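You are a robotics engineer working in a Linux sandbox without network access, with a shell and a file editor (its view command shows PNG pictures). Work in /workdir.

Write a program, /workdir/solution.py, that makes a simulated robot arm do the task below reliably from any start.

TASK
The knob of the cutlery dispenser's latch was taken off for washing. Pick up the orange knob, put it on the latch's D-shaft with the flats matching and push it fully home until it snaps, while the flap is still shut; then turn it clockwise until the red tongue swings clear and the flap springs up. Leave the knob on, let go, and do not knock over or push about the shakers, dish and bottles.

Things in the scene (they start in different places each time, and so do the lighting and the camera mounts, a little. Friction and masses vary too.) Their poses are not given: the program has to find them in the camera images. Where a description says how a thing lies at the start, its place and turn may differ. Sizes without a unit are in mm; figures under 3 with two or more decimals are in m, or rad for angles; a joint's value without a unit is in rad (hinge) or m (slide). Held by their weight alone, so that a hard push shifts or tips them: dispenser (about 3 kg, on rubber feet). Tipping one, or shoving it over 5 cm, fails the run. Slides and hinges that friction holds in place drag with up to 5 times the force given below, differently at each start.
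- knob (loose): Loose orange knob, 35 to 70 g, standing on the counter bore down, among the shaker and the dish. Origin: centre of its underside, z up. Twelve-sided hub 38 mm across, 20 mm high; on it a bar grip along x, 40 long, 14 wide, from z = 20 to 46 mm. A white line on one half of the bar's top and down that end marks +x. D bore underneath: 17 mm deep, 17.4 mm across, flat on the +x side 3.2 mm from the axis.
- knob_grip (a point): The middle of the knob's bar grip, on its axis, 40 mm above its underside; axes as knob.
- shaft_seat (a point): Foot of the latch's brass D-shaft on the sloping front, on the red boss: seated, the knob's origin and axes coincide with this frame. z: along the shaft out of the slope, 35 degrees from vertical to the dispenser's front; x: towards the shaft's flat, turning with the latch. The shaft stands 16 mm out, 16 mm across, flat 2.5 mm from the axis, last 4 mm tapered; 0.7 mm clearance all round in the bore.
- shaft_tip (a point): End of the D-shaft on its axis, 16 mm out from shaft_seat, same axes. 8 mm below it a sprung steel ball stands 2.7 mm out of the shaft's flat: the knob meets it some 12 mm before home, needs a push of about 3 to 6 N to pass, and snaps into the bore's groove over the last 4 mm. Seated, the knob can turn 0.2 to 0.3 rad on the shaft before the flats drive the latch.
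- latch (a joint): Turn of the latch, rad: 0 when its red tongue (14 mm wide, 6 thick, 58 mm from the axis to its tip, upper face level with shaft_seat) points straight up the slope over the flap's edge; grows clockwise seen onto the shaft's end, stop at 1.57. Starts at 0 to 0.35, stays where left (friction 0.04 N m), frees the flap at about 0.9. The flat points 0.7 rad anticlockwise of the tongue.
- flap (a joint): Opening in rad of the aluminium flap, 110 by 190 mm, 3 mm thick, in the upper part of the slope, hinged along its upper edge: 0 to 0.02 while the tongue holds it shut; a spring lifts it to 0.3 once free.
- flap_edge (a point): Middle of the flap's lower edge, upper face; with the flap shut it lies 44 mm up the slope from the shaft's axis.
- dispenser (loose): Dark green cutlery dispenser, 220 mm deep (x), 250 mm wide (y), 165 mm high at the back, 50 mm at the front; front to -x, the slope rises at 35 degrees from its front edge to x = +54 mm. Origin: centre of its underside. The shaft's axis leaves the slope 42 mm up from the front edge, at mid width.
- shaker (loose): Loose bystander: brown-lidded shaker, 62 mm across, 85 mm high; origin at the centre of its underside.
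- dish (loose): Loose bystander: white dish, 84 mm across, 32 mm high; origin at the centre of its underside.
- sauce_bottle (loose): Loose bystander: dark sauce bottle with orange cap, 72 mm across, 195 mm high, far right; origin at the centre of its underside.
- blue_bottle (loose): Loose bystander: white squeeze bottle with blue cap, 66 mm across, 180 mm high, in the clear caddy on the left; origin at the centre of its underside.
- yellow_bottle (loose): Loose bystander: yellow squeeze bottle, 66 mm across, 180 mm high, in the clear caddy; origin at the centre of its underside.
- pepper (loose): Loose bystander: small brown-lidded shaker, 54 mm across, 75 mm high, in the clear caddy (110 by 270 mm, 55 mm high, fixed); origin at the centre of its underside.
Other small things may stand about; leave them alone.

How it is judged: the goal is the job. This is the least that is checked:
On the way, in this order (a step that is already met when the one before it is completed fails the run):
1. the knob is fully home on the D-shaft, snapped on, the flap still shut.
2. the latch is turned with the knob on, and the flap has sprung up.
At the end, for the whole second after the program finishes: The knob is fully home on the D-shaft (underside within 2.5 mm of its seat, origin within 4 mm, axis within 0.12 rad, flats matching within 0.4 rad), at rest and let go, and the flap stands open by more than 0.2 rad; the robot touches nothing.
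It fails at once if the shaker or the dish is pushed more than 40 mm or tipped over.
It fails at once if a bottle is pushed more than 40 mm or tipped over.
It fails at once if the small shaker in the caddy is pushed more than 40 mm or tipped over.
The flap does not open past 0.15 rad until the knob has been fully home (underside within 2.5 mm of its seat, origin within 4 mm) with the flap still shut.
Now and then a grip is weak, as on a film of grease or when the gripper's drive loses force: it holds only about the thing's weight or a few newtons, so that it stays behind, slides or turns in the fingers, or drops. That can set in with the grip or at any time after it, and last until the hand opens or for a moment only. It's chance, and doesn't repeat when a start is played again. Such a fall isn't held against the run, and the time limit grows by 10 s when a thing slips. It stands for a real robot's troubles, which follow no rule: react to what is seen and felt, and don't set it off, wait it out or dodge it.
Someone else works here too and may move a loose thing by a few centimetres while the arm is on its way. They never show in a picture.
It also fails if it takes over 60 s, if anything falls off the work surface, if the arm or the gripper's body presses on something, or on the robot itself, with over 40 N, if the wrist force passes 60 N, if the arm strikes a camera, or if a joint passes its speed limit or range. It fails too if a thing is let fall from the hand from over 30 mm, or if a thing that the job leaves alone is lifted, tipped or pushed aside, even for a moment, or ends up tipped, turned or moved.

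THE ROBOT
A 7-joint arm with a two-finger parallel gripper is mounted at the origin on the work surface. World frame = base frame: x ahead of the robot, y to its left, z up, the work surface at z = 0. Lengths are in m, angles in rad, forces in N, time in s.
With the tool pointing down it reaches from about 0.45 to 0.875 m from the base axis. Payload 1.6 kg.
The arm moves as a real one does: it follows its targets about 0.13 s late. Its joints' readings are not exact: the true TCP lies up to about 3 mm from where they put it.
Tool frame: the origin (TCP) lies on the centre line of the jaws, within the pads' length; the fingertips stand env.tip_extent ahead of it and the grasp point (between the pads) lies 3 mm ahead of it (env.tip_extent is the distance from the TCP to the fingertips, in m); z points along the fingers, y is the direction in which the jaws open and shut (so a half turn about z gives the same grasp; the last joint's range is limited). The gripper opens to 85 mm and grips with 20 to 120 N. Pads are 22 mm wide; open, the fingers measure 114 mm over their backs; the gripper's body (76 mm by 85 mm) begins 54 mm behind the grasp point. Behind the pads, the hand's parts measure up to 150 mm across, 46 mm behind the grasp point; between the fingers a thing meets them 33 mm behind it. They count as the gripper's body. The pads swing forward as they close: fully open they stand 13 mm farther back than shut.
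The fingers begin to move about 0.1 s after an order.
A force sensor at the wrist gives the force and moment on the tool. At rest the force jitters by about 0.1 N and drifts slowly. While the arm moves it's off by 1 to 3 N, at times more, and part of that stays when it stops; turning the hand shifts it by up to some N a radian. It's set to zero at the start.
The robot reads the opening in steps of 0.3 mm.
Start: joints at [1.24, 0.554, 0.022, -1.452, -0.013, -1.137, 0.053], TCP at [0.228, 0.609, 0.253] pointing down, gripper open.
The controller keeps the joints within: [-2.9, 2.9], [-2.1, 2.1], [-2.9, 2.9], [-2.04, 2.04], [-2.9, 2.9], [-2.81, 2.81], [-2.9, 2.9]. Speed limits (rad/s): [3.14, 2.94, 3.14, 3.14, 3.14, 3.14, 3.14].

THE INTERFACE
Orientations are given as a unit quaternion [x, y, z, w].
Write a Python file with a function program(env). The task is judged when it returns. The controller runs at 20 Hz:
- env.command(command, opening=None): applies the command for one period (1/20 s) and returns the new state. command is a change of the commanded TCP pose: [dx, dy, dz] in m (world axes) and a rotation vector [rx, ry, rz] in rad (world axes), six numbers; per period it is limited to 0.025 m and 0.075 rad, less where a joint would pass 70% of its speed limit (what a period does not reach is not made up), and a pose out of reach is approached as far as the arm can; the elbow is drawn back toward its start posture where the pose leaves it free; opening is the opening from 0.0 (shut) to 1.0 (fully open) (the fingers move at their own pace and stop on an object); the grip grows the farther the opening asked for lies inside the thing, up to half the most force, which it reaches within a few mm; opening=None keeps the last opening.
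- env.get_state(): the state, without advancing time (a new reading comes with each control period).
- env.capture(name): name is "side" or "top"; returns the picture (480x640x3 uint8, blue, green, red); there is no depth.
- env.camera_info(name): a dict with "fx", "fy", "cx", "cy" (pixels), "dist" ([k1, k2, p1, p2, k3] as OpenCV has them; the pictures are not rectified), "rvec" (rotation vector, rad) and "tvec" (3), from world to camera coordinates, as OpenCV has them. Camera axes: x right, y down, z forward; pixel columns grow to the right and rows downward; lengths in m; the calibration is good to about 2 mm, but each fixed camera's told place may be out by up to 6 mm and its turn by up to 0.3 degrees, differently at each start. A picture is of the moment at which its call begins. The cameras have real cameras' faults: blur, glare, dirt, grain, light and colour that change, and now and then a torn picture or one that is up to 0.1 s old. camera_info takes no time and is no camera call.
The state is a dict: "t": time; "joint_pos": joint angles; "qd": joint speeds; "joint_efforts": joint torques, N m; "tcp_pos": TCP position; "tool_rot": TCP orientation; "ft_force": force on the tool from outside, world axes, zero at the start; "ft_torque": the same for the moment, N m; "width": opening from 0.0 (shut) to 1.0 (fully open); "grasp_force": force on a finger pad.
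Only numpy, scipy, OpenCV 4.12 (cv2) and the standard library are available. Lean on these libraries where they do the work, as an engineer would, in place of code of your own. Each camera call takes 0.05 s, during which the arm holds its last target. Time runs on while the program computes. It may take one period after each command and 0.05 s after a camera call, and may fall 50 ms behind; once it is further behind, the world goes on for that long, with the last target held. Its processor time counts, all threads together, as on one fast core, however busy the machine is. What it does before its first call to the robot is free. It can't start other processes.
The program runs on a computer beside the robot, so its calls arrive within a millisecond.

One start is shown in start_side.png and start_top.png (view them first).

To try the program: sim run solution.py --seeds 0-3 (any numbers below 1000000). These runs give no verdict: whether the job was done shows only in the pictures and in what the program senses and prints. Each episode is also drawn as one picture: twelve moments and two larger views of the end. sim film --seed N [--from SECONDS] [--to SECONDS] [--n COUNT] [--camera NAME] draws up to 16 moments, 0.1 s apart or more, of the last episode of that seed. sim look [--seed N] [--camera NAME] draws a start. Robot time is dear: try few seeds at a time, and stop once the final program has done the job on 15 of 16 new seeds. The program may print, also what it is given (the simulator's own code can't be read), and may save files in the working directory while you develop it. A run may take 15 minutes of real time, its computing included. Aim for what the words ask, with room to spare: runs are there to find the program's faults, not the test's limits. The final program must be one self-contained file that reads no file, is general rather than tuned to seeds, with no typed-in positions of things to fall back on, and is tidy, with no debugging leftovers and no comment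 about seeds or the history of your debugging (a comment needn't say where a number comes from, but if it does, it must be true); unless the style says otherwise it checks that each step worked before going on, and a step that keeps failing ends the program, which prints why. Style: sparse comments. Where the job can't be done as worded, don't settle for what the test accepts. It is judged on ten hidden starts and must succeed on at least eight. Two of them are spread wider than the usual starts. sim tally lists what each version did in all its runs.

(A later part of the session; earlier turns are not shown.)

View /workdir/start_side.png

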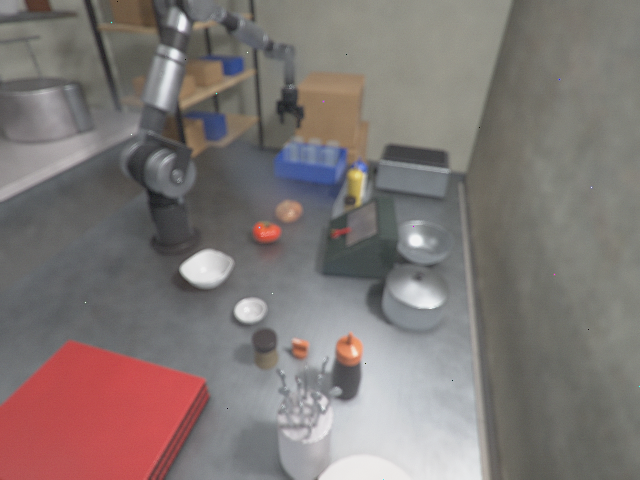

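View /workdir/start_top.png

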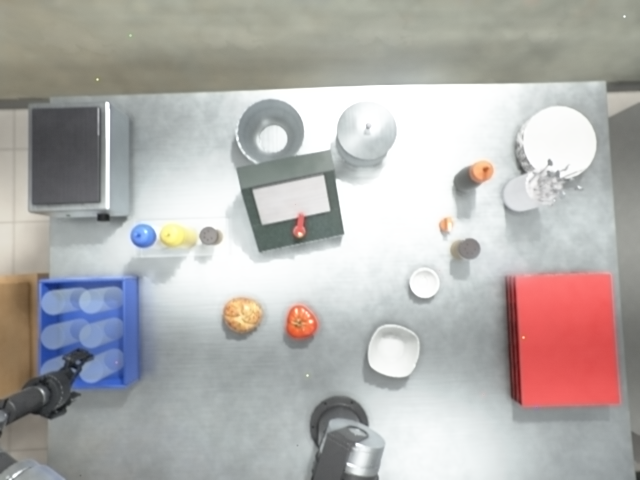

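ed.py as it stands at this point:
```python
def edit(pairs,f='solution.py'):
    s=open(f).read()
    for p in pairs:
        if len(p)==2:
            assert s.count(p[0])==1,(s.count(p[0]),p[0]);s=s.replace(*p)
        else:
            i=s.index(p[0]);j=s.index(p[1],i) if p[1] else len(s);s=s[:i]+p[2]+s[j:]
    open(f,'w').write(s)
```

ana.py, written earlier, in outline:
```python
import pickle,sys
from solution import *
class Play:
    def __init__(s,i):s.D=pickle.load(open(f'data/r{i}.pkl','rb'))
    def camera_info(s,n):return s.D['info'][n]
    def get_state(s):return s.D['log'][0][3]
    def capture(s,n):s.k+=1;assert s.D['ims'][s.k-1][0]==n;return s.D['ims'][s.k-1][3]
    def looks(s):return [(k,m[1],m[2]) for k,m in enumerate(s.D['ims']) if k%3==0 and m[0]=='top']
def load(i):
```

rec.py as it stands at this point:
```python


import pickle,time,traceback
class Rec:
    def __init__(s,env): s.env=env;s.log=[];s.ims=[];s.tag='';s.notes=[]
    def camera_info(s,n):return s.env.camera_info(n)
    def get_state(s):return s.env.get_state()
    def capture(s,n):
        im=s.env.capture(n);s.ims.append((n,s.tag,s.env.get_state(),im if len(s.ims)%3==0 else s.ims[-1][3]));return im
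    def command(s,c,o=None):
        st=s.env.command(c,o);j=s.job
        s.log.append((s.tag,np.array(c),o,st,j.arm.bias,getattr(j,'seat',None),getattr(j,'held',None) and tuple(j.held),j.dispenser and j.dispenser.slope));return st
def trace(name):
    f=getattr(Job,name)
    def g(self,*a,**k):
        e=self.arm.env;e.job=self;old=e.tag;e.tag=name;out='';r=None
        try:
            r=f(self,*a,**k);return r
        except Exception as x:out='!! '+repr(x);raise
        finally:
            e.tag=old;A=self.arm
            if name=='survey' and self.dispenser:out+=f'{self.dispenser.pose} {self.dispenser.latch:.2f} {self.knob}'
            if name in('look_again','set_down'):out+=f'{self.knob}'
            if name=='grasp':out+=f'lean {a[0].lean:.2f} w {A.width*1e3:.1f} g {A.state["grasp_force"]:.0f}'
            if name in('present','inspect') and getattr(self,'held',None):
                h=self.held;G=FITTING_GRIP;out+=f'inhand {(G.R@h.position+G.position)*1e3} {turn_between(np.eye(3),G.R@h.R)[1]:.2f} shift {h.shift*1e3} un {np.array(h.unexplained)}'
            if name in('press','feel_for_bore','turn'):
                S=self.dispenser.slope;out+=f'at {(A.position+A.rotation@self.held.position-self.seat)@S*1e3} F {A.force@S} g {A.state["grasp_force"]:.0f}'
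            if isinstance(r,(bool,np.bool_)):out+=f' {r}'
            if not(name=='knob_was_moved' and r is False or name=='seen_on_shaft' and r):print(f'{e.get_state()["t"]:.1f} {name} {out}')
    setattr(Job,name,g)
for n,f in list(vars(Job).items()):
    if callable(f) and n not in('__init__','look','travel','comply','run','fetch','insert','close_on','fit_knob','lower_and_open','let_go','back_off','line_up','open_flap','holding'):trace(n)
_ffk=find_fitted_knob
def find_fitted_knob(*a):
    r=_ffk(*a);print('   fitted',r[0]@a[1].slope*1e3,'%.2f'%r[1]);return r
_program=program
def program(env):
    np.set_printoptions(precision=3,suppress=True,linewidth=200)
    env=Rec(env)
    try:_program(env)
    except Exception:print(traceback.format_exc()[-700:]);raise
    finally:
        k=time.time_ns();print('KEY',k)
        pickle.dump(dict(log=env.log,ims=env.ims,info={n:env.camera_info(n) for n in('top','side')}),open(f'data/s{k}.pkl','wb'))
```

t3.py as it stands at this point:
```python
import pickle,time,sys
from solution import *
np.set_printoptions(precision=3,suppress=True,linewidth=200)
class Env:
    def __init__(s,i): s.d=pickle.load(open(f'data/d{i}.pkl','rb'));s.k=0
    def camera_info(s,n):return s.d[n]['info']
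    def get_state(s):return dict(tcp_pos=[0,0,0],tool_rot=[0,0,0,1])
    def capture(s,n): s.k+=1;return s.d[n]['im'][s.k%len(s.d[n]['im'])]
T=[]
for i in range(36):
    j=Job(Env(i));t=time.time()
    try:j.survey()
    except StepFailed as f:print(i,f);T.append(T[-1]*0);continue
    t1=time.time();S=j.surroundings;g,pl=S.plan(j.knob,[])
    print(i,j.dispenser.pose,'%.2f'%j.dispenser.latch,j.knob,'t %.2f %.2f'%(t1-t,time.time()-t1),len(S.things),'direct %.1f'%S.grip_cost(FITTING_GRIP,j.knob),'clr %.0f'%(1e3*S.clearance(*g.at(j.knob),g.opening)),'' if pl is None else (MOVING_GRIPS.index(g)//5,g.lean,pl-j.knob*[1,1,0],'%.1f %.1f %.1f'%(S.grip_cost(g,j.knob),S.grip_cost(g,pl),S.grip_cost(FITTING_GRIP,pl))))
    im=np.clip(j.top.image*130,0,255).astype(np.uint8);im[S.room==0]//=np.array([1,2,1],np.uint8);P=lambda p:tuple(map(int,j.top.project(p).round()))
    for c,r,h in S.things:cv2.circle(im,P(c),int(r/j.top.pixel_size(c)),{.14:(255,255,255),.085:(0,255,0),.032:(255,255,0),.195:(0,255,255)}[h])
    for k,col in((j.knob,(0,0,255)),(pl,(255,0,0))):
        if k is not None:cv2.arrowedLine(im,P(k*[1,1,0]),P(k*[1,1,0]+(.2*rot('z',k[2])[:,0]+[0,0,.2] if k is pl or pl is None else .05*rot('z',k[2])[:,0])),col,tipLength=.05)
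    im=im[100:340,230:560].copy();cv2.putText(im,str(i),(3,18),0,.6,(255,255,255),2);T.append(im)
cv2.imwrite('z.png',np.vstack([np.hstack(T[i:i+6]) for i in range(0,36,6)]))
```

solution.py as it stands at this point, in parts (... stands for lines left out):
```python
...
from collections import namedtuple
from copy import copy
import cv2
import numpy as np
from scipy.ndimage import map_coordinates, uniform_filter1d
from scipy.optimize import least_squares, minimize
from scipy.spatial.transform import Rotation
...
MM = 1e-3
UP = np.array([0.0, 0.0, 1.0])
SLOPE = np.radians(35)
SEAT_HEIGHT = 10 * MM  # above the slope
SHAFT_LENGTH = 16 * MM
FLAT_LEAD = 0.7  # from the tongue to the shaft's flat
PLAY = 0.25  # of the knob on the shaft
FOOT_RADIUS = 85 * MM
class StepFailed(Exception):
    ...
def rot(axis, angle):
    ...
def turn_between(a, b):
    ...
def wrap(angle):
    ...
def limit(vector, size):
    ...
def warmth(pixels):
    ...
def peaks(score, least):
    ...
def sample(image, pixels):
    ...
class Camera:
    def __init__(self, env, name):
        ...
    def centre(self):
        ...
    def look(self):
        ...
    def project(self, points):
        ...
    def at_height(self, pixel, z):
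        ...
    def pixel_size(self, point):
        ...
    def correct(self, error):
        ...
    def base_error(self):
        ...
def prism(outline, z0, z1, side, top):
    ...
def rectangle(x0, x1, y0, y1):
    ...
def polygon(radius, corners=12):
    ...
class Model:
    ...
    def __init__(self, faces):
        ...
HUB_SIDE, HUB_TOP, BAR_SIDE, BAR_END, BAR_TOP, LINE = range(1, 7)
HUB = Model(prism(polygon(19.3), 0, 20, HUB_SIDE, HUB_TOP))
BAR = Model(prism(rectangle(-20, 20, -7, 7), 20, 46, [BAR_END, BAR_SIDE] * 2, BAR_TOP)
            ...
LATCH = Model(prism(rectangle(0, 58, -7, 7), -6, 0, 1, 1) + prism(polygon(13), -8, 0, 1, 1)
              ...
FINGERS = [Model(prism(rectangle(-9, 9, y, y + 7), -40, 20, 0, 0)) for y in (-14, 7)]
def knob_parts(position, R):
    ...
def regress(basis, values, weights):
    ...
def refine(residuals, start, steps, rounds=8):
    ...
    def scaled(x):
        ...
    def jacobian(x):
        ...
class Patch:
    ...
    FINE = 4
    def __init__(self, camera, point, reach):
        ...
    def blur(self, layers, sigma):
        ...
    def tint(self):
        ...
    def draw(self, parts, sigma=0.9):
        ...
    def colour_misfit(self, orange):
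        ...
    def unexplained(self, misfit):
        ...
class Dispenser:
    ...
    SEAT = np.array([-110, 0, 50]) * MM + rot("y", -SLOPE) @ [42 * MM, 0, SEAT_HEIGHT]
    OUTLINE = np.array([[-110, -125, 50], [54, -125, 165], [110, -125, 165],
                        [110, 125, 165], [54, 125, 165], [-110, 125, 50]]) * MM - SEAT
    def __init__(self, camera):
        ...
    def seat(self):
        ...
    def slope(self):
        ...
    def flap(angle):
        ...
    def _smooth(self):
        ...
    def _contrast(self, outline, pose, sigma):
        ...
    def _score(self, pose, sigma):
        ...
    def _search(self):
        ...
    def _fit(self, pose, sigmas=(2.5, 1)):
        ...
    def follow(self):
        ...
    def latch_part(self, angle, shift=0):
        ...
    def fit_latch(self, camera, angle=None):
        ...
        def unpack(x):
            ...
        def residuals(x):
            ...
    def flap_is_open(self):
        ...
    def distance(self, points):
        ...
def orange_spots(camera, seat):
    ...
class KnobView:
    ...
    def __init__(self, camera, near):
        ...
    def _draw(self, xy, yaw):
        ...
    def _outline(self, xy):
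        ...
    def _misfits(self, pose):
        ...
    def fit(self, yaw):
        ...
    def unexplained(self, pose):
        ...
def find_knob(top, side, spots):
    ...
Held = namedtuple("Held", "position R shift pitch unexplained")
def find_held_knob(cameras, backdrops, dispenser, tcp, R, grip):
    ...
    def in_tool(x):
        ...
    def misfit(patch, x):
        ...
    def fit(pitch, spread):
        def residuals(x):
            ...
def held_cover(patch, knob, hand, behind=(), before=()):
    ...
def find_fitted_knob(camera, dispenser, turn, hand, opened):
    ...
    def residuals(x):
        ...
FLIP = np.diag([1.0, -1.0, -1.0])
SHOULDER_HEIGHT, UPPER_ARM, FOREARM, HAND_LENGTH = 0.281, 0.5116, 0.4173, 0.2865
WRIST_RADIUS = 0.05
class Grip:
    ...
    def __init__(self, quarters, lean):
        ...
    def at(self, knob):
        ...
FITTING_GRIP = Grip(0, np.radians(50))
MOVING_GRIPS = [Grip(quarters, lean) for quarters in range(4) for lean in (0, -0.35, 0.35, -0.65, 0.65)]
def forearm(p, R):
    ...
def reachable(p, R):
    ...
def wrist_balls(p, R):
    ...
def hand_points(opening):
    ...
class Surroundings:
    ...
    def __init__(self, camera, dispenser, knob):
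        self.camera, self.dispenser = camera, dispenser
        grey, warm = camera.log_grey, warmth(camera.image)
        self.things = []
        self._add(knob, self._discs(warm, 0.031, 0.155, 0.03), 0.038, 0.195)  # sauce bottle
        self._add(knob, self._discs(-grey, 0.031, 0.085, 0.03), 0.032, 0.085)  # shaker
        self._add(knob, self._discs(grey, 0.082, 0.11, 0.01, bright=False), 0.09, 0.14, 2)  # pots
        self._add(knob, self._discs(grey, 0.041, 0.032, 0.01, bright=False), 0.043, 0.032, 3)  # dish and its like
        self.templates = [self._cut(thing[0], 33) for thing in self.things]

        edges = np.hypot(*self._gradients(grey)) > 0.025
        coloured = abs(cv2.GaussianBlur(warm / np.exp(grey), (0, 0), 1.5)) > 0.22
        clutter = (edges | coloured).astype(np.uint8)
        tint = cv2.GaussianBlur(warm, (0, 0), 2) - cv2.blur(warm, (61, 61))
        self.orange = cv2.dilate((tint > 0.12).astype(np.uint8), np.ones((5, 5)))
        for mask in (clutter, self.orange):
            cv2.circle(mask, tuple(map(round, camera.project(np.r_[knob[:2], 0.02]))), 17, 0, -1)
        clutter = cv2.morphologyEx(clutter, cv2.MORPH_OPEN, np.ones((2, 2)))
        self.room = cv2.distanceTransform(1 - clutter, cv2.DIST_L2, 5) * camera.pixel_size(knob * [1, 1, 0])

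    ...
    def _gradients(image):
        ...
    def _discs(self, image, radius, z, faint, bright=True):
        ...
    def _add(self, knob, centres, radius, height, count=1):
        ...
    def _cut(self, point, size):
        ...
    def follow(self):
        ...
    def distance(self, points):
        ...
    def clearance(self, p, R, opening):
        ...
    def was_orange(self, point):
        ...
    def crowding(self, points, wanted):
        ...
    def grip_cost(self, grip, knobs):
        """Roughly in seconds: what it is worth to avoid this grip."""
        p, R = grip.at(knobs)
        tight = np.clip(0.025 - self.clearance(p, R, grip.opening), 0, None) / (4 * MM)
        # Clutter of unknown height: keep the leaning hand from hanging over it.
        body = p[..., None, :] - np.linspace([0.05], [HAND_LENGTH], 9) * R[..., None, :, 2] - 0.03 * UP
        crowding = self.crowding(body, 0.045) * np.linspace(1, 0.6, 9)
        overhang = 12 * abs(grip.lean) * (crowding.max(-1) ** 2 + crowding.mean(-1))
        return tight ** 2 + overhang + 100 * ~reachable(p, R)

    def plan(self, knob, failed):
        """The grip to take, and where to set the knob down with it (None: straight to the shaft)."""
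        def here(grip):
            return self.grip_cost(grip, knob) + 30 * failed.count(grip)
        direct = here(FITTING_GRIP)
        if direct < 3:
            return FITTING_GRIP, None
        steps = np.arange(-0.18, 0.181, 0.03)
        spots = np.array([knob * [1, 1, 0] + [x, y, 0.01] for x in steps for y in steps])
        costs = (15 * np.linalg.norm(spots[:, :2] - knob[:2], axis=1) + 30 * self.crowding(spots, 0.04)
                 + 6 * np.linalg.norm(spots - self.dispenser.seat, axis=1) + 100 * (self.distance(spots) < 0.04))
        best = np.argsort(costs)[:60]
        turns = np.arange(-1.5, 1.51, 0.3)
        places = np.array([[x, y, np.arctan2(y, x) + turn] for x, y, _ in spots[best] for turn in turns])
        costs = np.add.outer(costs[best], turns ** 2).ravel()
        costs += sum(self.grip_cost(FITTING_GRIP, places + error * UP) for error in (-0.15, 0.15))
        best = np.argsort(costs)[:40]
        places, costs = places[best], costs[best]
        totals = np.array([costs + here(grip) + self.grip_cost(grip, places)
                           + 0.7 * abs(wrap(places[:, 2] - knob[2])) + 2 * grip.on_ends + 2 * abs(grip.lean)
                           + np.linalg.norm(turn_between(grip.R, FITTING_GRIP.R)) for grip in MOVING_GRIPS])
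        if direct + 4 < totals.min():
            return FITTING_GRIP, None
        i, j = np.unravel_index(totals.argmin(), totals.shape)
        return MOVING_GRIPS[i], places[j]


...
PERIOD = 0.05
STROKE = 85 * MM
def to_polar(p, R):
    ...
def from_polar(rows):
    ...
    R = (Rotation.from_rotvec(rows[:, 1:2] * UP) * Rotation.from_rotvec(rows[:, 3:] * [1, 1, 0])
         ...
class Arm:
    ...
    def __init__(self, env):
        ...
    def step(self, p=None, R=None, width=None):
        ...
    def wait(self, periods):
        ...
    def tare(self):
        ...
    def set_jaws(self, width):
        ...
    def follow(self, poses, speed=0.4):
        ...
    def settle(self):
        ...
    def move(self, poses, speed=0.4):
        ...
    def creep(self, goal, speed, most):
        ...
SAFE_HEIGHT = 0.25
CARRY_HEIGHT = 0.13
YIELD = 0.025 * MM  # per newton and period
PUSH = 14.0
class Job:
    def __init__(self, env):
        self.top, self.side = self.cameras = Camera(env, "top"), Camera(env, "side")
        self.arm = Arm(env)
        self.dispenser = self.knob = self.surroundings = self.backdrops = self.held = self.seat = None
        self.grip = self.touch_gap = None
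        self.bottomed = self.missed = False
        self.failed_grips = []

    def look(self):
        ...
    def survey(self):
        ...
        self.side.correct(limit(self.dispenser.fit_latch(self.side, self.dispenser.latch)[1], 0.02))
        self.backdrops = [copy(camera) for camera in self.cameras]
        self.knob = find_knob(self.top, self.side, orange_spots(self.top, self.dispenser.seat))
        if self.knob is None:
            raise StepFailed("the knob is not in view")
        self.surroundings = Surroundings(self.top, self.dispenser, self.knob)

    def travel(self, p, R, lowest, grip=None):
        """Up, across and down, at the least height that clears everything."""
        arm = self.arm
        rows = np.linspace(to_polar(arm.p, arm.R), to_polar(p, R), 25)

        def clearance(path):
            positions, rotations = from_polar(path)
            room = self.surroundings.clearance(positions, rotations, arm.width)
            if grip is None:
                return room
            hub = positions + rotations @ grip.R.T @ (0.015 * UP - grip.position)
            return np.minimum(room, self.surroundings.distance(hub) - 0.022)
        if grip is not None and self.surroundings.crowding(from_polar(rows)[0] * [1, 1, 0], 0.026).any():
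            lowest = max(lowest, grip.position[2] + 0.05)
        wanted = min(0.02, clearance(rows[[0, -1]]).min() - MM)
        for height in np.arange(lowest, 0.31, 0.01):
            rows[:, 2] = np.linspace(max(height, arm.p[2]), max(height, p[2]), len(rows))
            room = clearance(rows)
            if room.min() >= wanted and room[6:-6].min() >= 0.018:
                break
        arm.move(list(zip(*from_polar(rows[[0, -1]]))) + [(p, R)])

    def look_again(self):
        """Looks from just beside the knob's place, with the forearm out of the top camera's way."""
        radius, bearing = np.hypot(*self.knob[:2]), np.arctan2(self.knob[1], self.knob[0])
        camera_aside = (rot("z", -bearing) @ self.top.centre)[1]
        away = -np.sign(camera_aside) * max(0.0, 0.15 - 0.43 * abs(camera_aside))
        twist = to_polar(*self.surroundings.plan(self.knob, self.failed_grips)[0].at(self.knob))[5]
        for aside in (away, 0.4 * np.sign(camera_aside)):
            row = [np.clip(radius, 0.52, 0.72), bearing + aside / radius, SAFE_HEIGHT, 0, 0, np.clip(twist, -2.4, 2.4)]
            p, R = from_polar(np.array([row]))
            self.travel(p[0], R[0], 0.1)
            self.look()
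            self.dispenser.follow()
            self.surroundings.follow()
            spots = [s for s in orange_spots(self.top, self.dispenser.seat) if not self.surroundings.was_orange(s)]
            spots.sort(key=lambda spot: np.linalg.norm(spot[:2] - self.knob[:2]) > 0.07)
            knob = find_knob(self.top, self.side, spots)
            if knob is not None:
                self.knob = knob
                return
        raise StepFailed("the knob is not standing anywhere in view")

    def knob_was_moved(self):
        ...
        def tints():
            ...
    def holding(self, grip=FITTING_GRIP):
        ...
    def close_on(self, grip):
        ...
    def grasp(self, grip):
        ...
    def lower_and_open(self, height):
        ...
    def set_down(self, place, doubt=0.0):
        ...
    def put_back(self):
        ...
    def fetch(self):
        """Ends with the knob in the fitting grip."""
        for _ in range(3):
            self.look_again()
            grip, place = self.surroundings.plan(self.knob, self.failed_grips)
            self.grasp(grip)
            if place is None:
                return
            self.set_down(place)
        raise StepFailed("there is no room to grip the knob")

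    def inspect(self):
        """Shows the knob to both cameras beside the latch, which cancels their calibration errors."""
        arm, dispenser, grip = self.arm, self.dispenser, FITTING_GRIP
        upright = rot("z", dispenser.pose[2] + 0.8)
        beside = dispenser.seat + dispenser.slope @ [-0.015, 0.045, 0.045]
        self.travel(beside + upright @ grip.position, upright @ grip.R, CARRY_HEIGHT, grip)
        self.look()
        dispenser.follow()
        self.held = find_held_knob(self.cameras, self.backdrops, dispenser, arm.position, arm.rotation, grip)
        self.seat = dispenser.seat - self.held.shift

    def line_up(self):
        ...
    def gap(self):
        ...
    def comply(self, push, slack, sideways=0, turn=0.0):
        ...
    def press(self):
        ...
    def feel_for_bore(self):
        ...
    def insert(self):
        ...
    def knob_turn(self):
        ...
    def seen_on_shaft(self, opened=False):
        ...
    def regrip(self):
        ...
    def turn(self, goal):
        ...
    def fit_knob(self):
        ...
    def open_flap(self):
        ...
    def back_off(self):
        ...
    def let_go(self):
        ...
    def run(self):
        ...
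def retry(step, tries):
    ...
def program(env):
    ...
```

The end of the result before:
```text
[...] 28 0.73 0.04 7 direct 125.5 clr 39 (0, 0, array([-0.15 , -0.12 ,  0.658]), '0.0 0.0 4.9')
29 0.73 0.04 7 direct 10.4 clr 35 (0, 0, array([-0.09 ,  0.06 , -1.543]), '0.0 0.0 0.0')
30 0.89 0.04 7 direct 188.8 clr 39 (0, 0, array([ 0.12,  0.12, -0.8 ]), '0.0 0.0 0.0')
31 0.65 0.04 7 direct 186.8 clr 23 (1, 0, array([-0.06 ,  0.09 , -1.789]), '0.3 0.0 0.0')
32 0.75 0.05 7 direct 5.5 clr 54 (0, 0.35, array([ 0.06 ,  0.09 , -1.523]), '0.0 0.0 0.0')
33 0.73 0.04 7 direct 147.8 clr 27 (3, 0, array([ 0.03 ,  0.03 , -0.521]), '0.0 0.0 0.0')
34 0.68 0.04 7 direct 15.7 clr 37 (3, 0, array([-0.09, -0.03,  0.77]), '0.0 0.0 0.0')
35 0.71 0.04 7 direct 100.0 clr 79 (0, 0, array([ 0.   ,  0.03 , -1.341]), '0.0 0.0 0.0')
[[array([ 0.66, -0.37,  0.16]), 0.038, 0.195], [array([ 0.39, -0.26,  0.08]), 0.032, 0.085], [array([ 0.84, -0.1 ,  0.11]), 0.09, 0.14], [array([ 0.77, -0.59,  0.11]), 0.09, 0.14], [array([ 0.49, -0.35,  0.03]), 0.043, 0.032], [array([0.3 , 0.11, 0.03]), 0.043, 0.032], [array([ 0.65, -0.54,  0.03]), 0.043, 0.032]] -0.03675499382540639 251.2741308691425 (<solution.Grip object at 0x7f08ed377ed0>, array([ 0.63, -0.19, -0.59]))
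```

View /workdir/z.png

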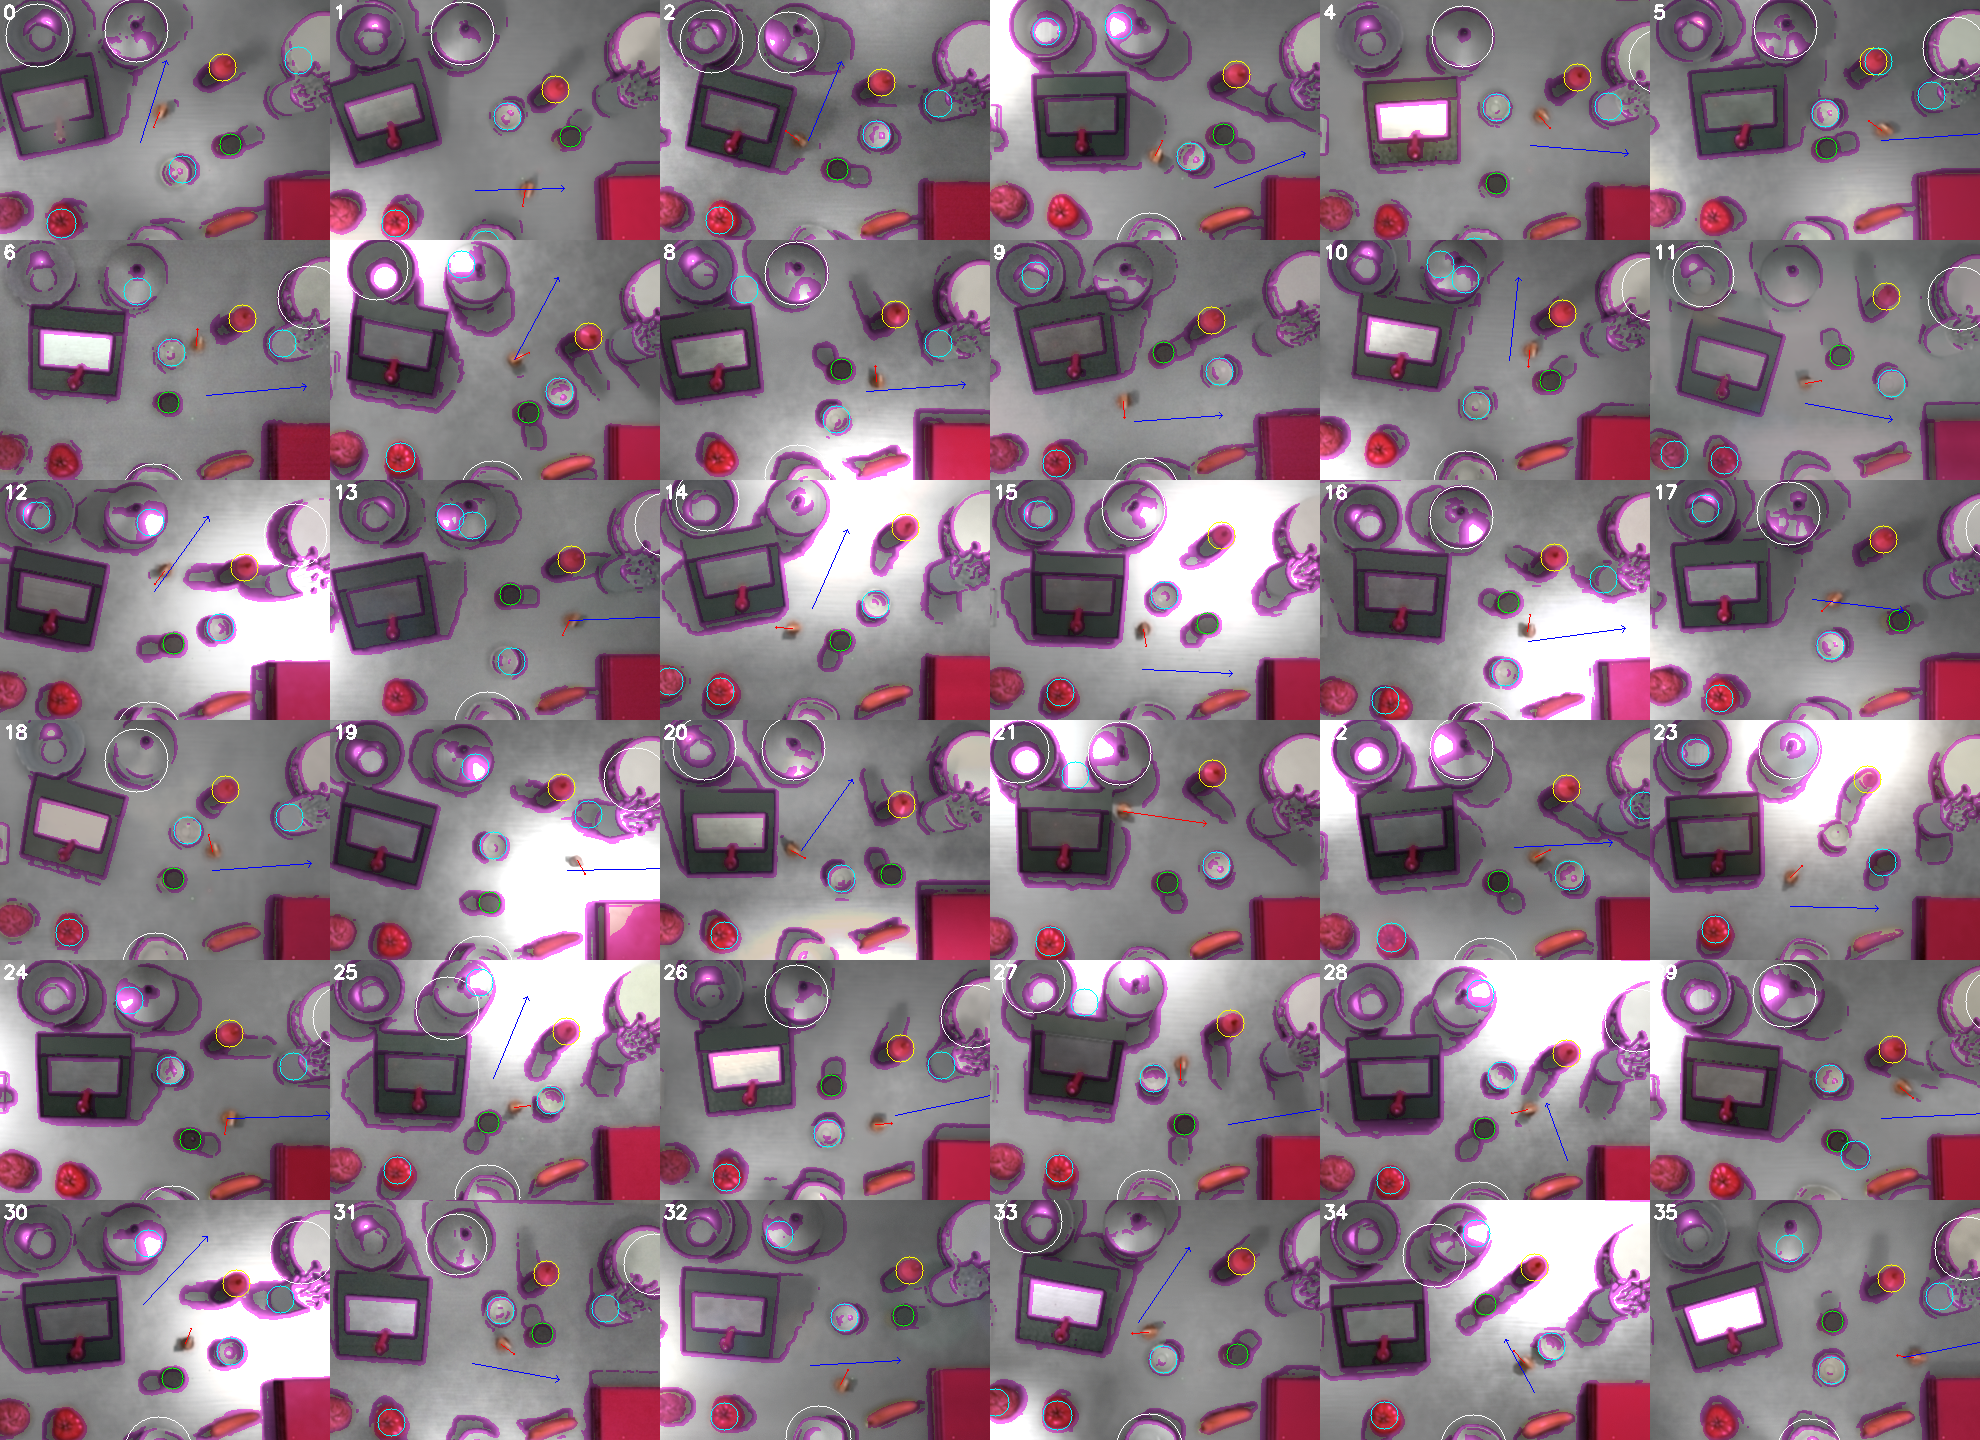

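```bash
cd /workdir; python3 - <<'E'
from ed import edit
edit([
("0.09, 0.14, 2)  # pots","0.09, 0.14, 3)  # pots"),
("    def plan(self, knob, failed):","    def plan(self, knob, failed, good_enough):"),("if direct < 3:","if direct < good_enough:"),
("self.surroundings.plan(self.knob, self.failed_grips)[0]","self.plan()[0]"),("self.surroundings.plan(self.knob, self.failed_grips)\n","self.plan()\n"),
("    def travel(self","    def plan(self):\n        return self.surroundings.plan(self.knob, self.failed_grips, self.good_enough)\n\n    def travel(self"),
("        self.failed_grips = []\n","        self.failed_grips, self.good_enough = [], 3\n"),
("            self.set_down(place)\n","            self.set_down(place)\n            self.good_enough = 4 + self.surroundings.grip_cost(FITTING_GRIP, place)\n"),
("        return tight ** 2 + overhang","        balls = wrist_balls(p, R)[..., :3, :]\n        overhang += 10 * (self.crowding(balls, 0.06) * (balls[..., 2] < 0.3)).mean(-1) ** 2\n        return tight ** 2 + overhang"),
("def travel(self, p, R, lowest, grip=None):","def travel(self, p, R, lowest, grip=None, via=()):"),
("        rows = np.linspace(to_polar(arm.p, arm.R), to_polar(p, R), 25)\n","""        corners = [to_polar(*pose) for pose in ((arm.p, arm.R), *via, (p, R))]
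        stride = 24 // (len(corners) - 1)
        rows = np.vstack([np.linspace(a, b, stride, False) for a, b in zip(corners, corners[1:])] + corners[-1:])
"""),
("from_polar(rows[[0, -1]]))) + [(p, R)])","from_polar(rows[::stride]))) + [(p, R)])"),
("        self.travel(beside + upright @ grip.position, upright @ grip.R, CARRY_HEIGHT, grip)\n","""        p = beside + upright @ grip.position
        # On a long way the hand turns late, so that the wrist does not swing out over the back of the counter.
        halfway = (arm.p + p) / 2, arm.R
        via = [halfway] if np.linalg.norm(p - arm.p) > 0.4 and reachable(*halfway) else []
        self.travel(p, upright @ grip.R, CARRY_HEIGHT, grip, via)
"""),
])
edit([("'close_on',","'close_on','plan',")],'rec.py');edit([("j.knob,[])","j.knob,[],3)")],'t3.py')
E
cat > a7.py <<'E'
from ana import *
exec(open('t3.py').read().split('T=[]')[0])
j=Job(Env(21))
for z in(.22,.26,.3,.34):print(z,j.top.at_height((548,182),z),j.top.at_height((532,186),z),j.side.at_height((327,358),z),j.side.at_height((283,370),z))
def d(B):return np.maximum(np.hypot(B[...,0]-.66,B[...,1]+.565)-.065,B[...,2]-.29).min()-.04
for i in (8,13,100,22,106):
    L=[l[3] for l in Play(i).D['log']];print(i,d(wrist_balls(np.array([s['tcp_pos'] for s in L]),Rotation.from_quat([s['tool_rot'] for s in L]).as_matrix())))
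for i in range(36):
    j=Job(Env(i));j.survey();g,pl=j.plan();k=j.knob if pl is None else pl;S=j.surroundings;print(i,k,'%.0f'%(1e3*d(wrist_balls(*FITTING_GRIP.at(k)))),'clr %.0f %.0f cost %.1f'%(1e3*S.clearance(*g.at(j.knob),g.opening),1e3*S.clearance(*FITTING_GRIP.at(k),.042),S.grip_cost(FITTING_GRIP,k)))
E
OMP_NUM_THREADS=1 python3 a7.py
```

```text
0.22 [ 0.675 -0.561  0.22 ] [ 0.665 -0.519  0.22 ] [ 0.672 -0.473  0.22 ] [ 0.605 -0.515  0.22 ]
0.26 [ 0.667 -0.538  0.26 ] [ 0.657 -0.497  0.26 ] [ 0.679 -0.502  0.26 ] [ 0.617 -0.541  0.26 ]
0.3 [ 0.659 -0.514  0.3  ] [ 0.65  -0.475  0.3  ] [ 0.686 -0.531  0.3  ] [ 0.629 -0.567  0.3  ]
0.34 [ 0.651 -0.491  0.34 ] [ 0.642 -0.453  0.34 ] [ 0.693 -0.56   0.34 ] [ 0.64  -0.593  0.34 ]
8 -0.03735352621830066
13 0.006704093179330815
100 -0.06322312314569759
22 -0.06117177432094003
106 0.015806700118285354
0 [ 0.44  -0.098 -0.818] 207 clr 53 29 cost 0.7
1 [ 0.448 -0.133 -1.788] 169 clr 53 44 cost 1.4
2 [ 0.542 -0.153 -0.276] 259 clr 22 28 cost 11.2
3 [ 0.329 -0.292 -0.726] 101 clr 20 29 cost 4.9
4 [ 0.537 -0.38  -1.815] -10 clr 23 66 cost 0.0
5 [ 0.552 -0.405 -1.833] -12 clr 64 45 cost 0.0
6 [ 0.506 -0.354 -1.51 ] -42 clr 22 74 cost 0.0
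7 [ 0.609 -0.226 -0.355] 201 clr 56 40 cost 0.0
8 [ 0.511 -0.366 -1.522] -48 clr 29 75 cost 0.4
9 [ 0.414 -0.131 -1.506] 171 clr 29 33 cost 1.6
10 [ 0.522 -0.523 -1.987] 107 clr 16 56 cost 6.7
11 [ 0.476 -0.149 -1.803] 144 clr 42 53 cost 2.6
12 [ 0.628 -0.173 -0.569] 208 clr 64 66 cost 0.1
13 [ 0.527 -0.419 -1.572] -36 clr 73 49 cost 0.0
14 [ 0.557 -0.163 -0.285] 252 clr 23 38 cost 2.5
15 [ 0.414 -0.143 -1.532] 162 clr 27 47 cost 0.8
16 [ 0.512 -0.425 -1.592] -16 clr 31 45 cost 0.1
17 [ 0.442 -0.077 -0.773] 232 clr 34 21 cost 1.1
18 [ 0.553 -0.38  -1.801] -28 clr 25 51 cost 0.0
19 [ 0.514 -0.424 -1.59 ] -19 clr 53 53 cost 0.6
20 [ 0.559 -0.139 -0.544] 218 clr 18 40 cost 6.3
21 [ 0.695 -0.123  4.347] 133 clr 19 19 cost 14.4
22 [ 0.364 -0.355  0.427] 212 clr 25 29 cost 4.6
23 [ 0.415 -0.215  0.723] 399 clr 50 38 cost 4.8
24 [ 0.499 -0.39  -1.563] -27 clr 53 75 cost 0.4
25 [ 0.581 -0.192 -0.318] 226 clr 28 39 cost 0.7
26 [ 0.523 -0.376 -1.524] -59 clr 74 50 cost 0.9
27 [ 0.487 -0.407 -1.596] -3 clr 23 105 cost 0.0
28 [ 0.469 -0.334 -1.519] -2 clr 39 81 cost 1.5
29 [ 0.449 -0.419 -1.351] -19 clr 35 78 cost 1.3
30 [ 0.622 -0.162 -0.555] 218 clr 39 36 cost 2.2
31 [ 0.485 -0.144 -1.789] 143 clr 23 55 cost 0.1
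32 [ 0.471 -0.148 -1.804] 148 clr 54 29 cost 0.9
33 [ 0.546 -0.129 -0.532] 227 clr 27 29 cost 2.2
34 [ 0.388 -0.347  0.77 ] 285 clr 37 29 cost 0.8
35 [ 0.486 -0.444 -1.341] -36 clr 79 66 cost 0.0
```

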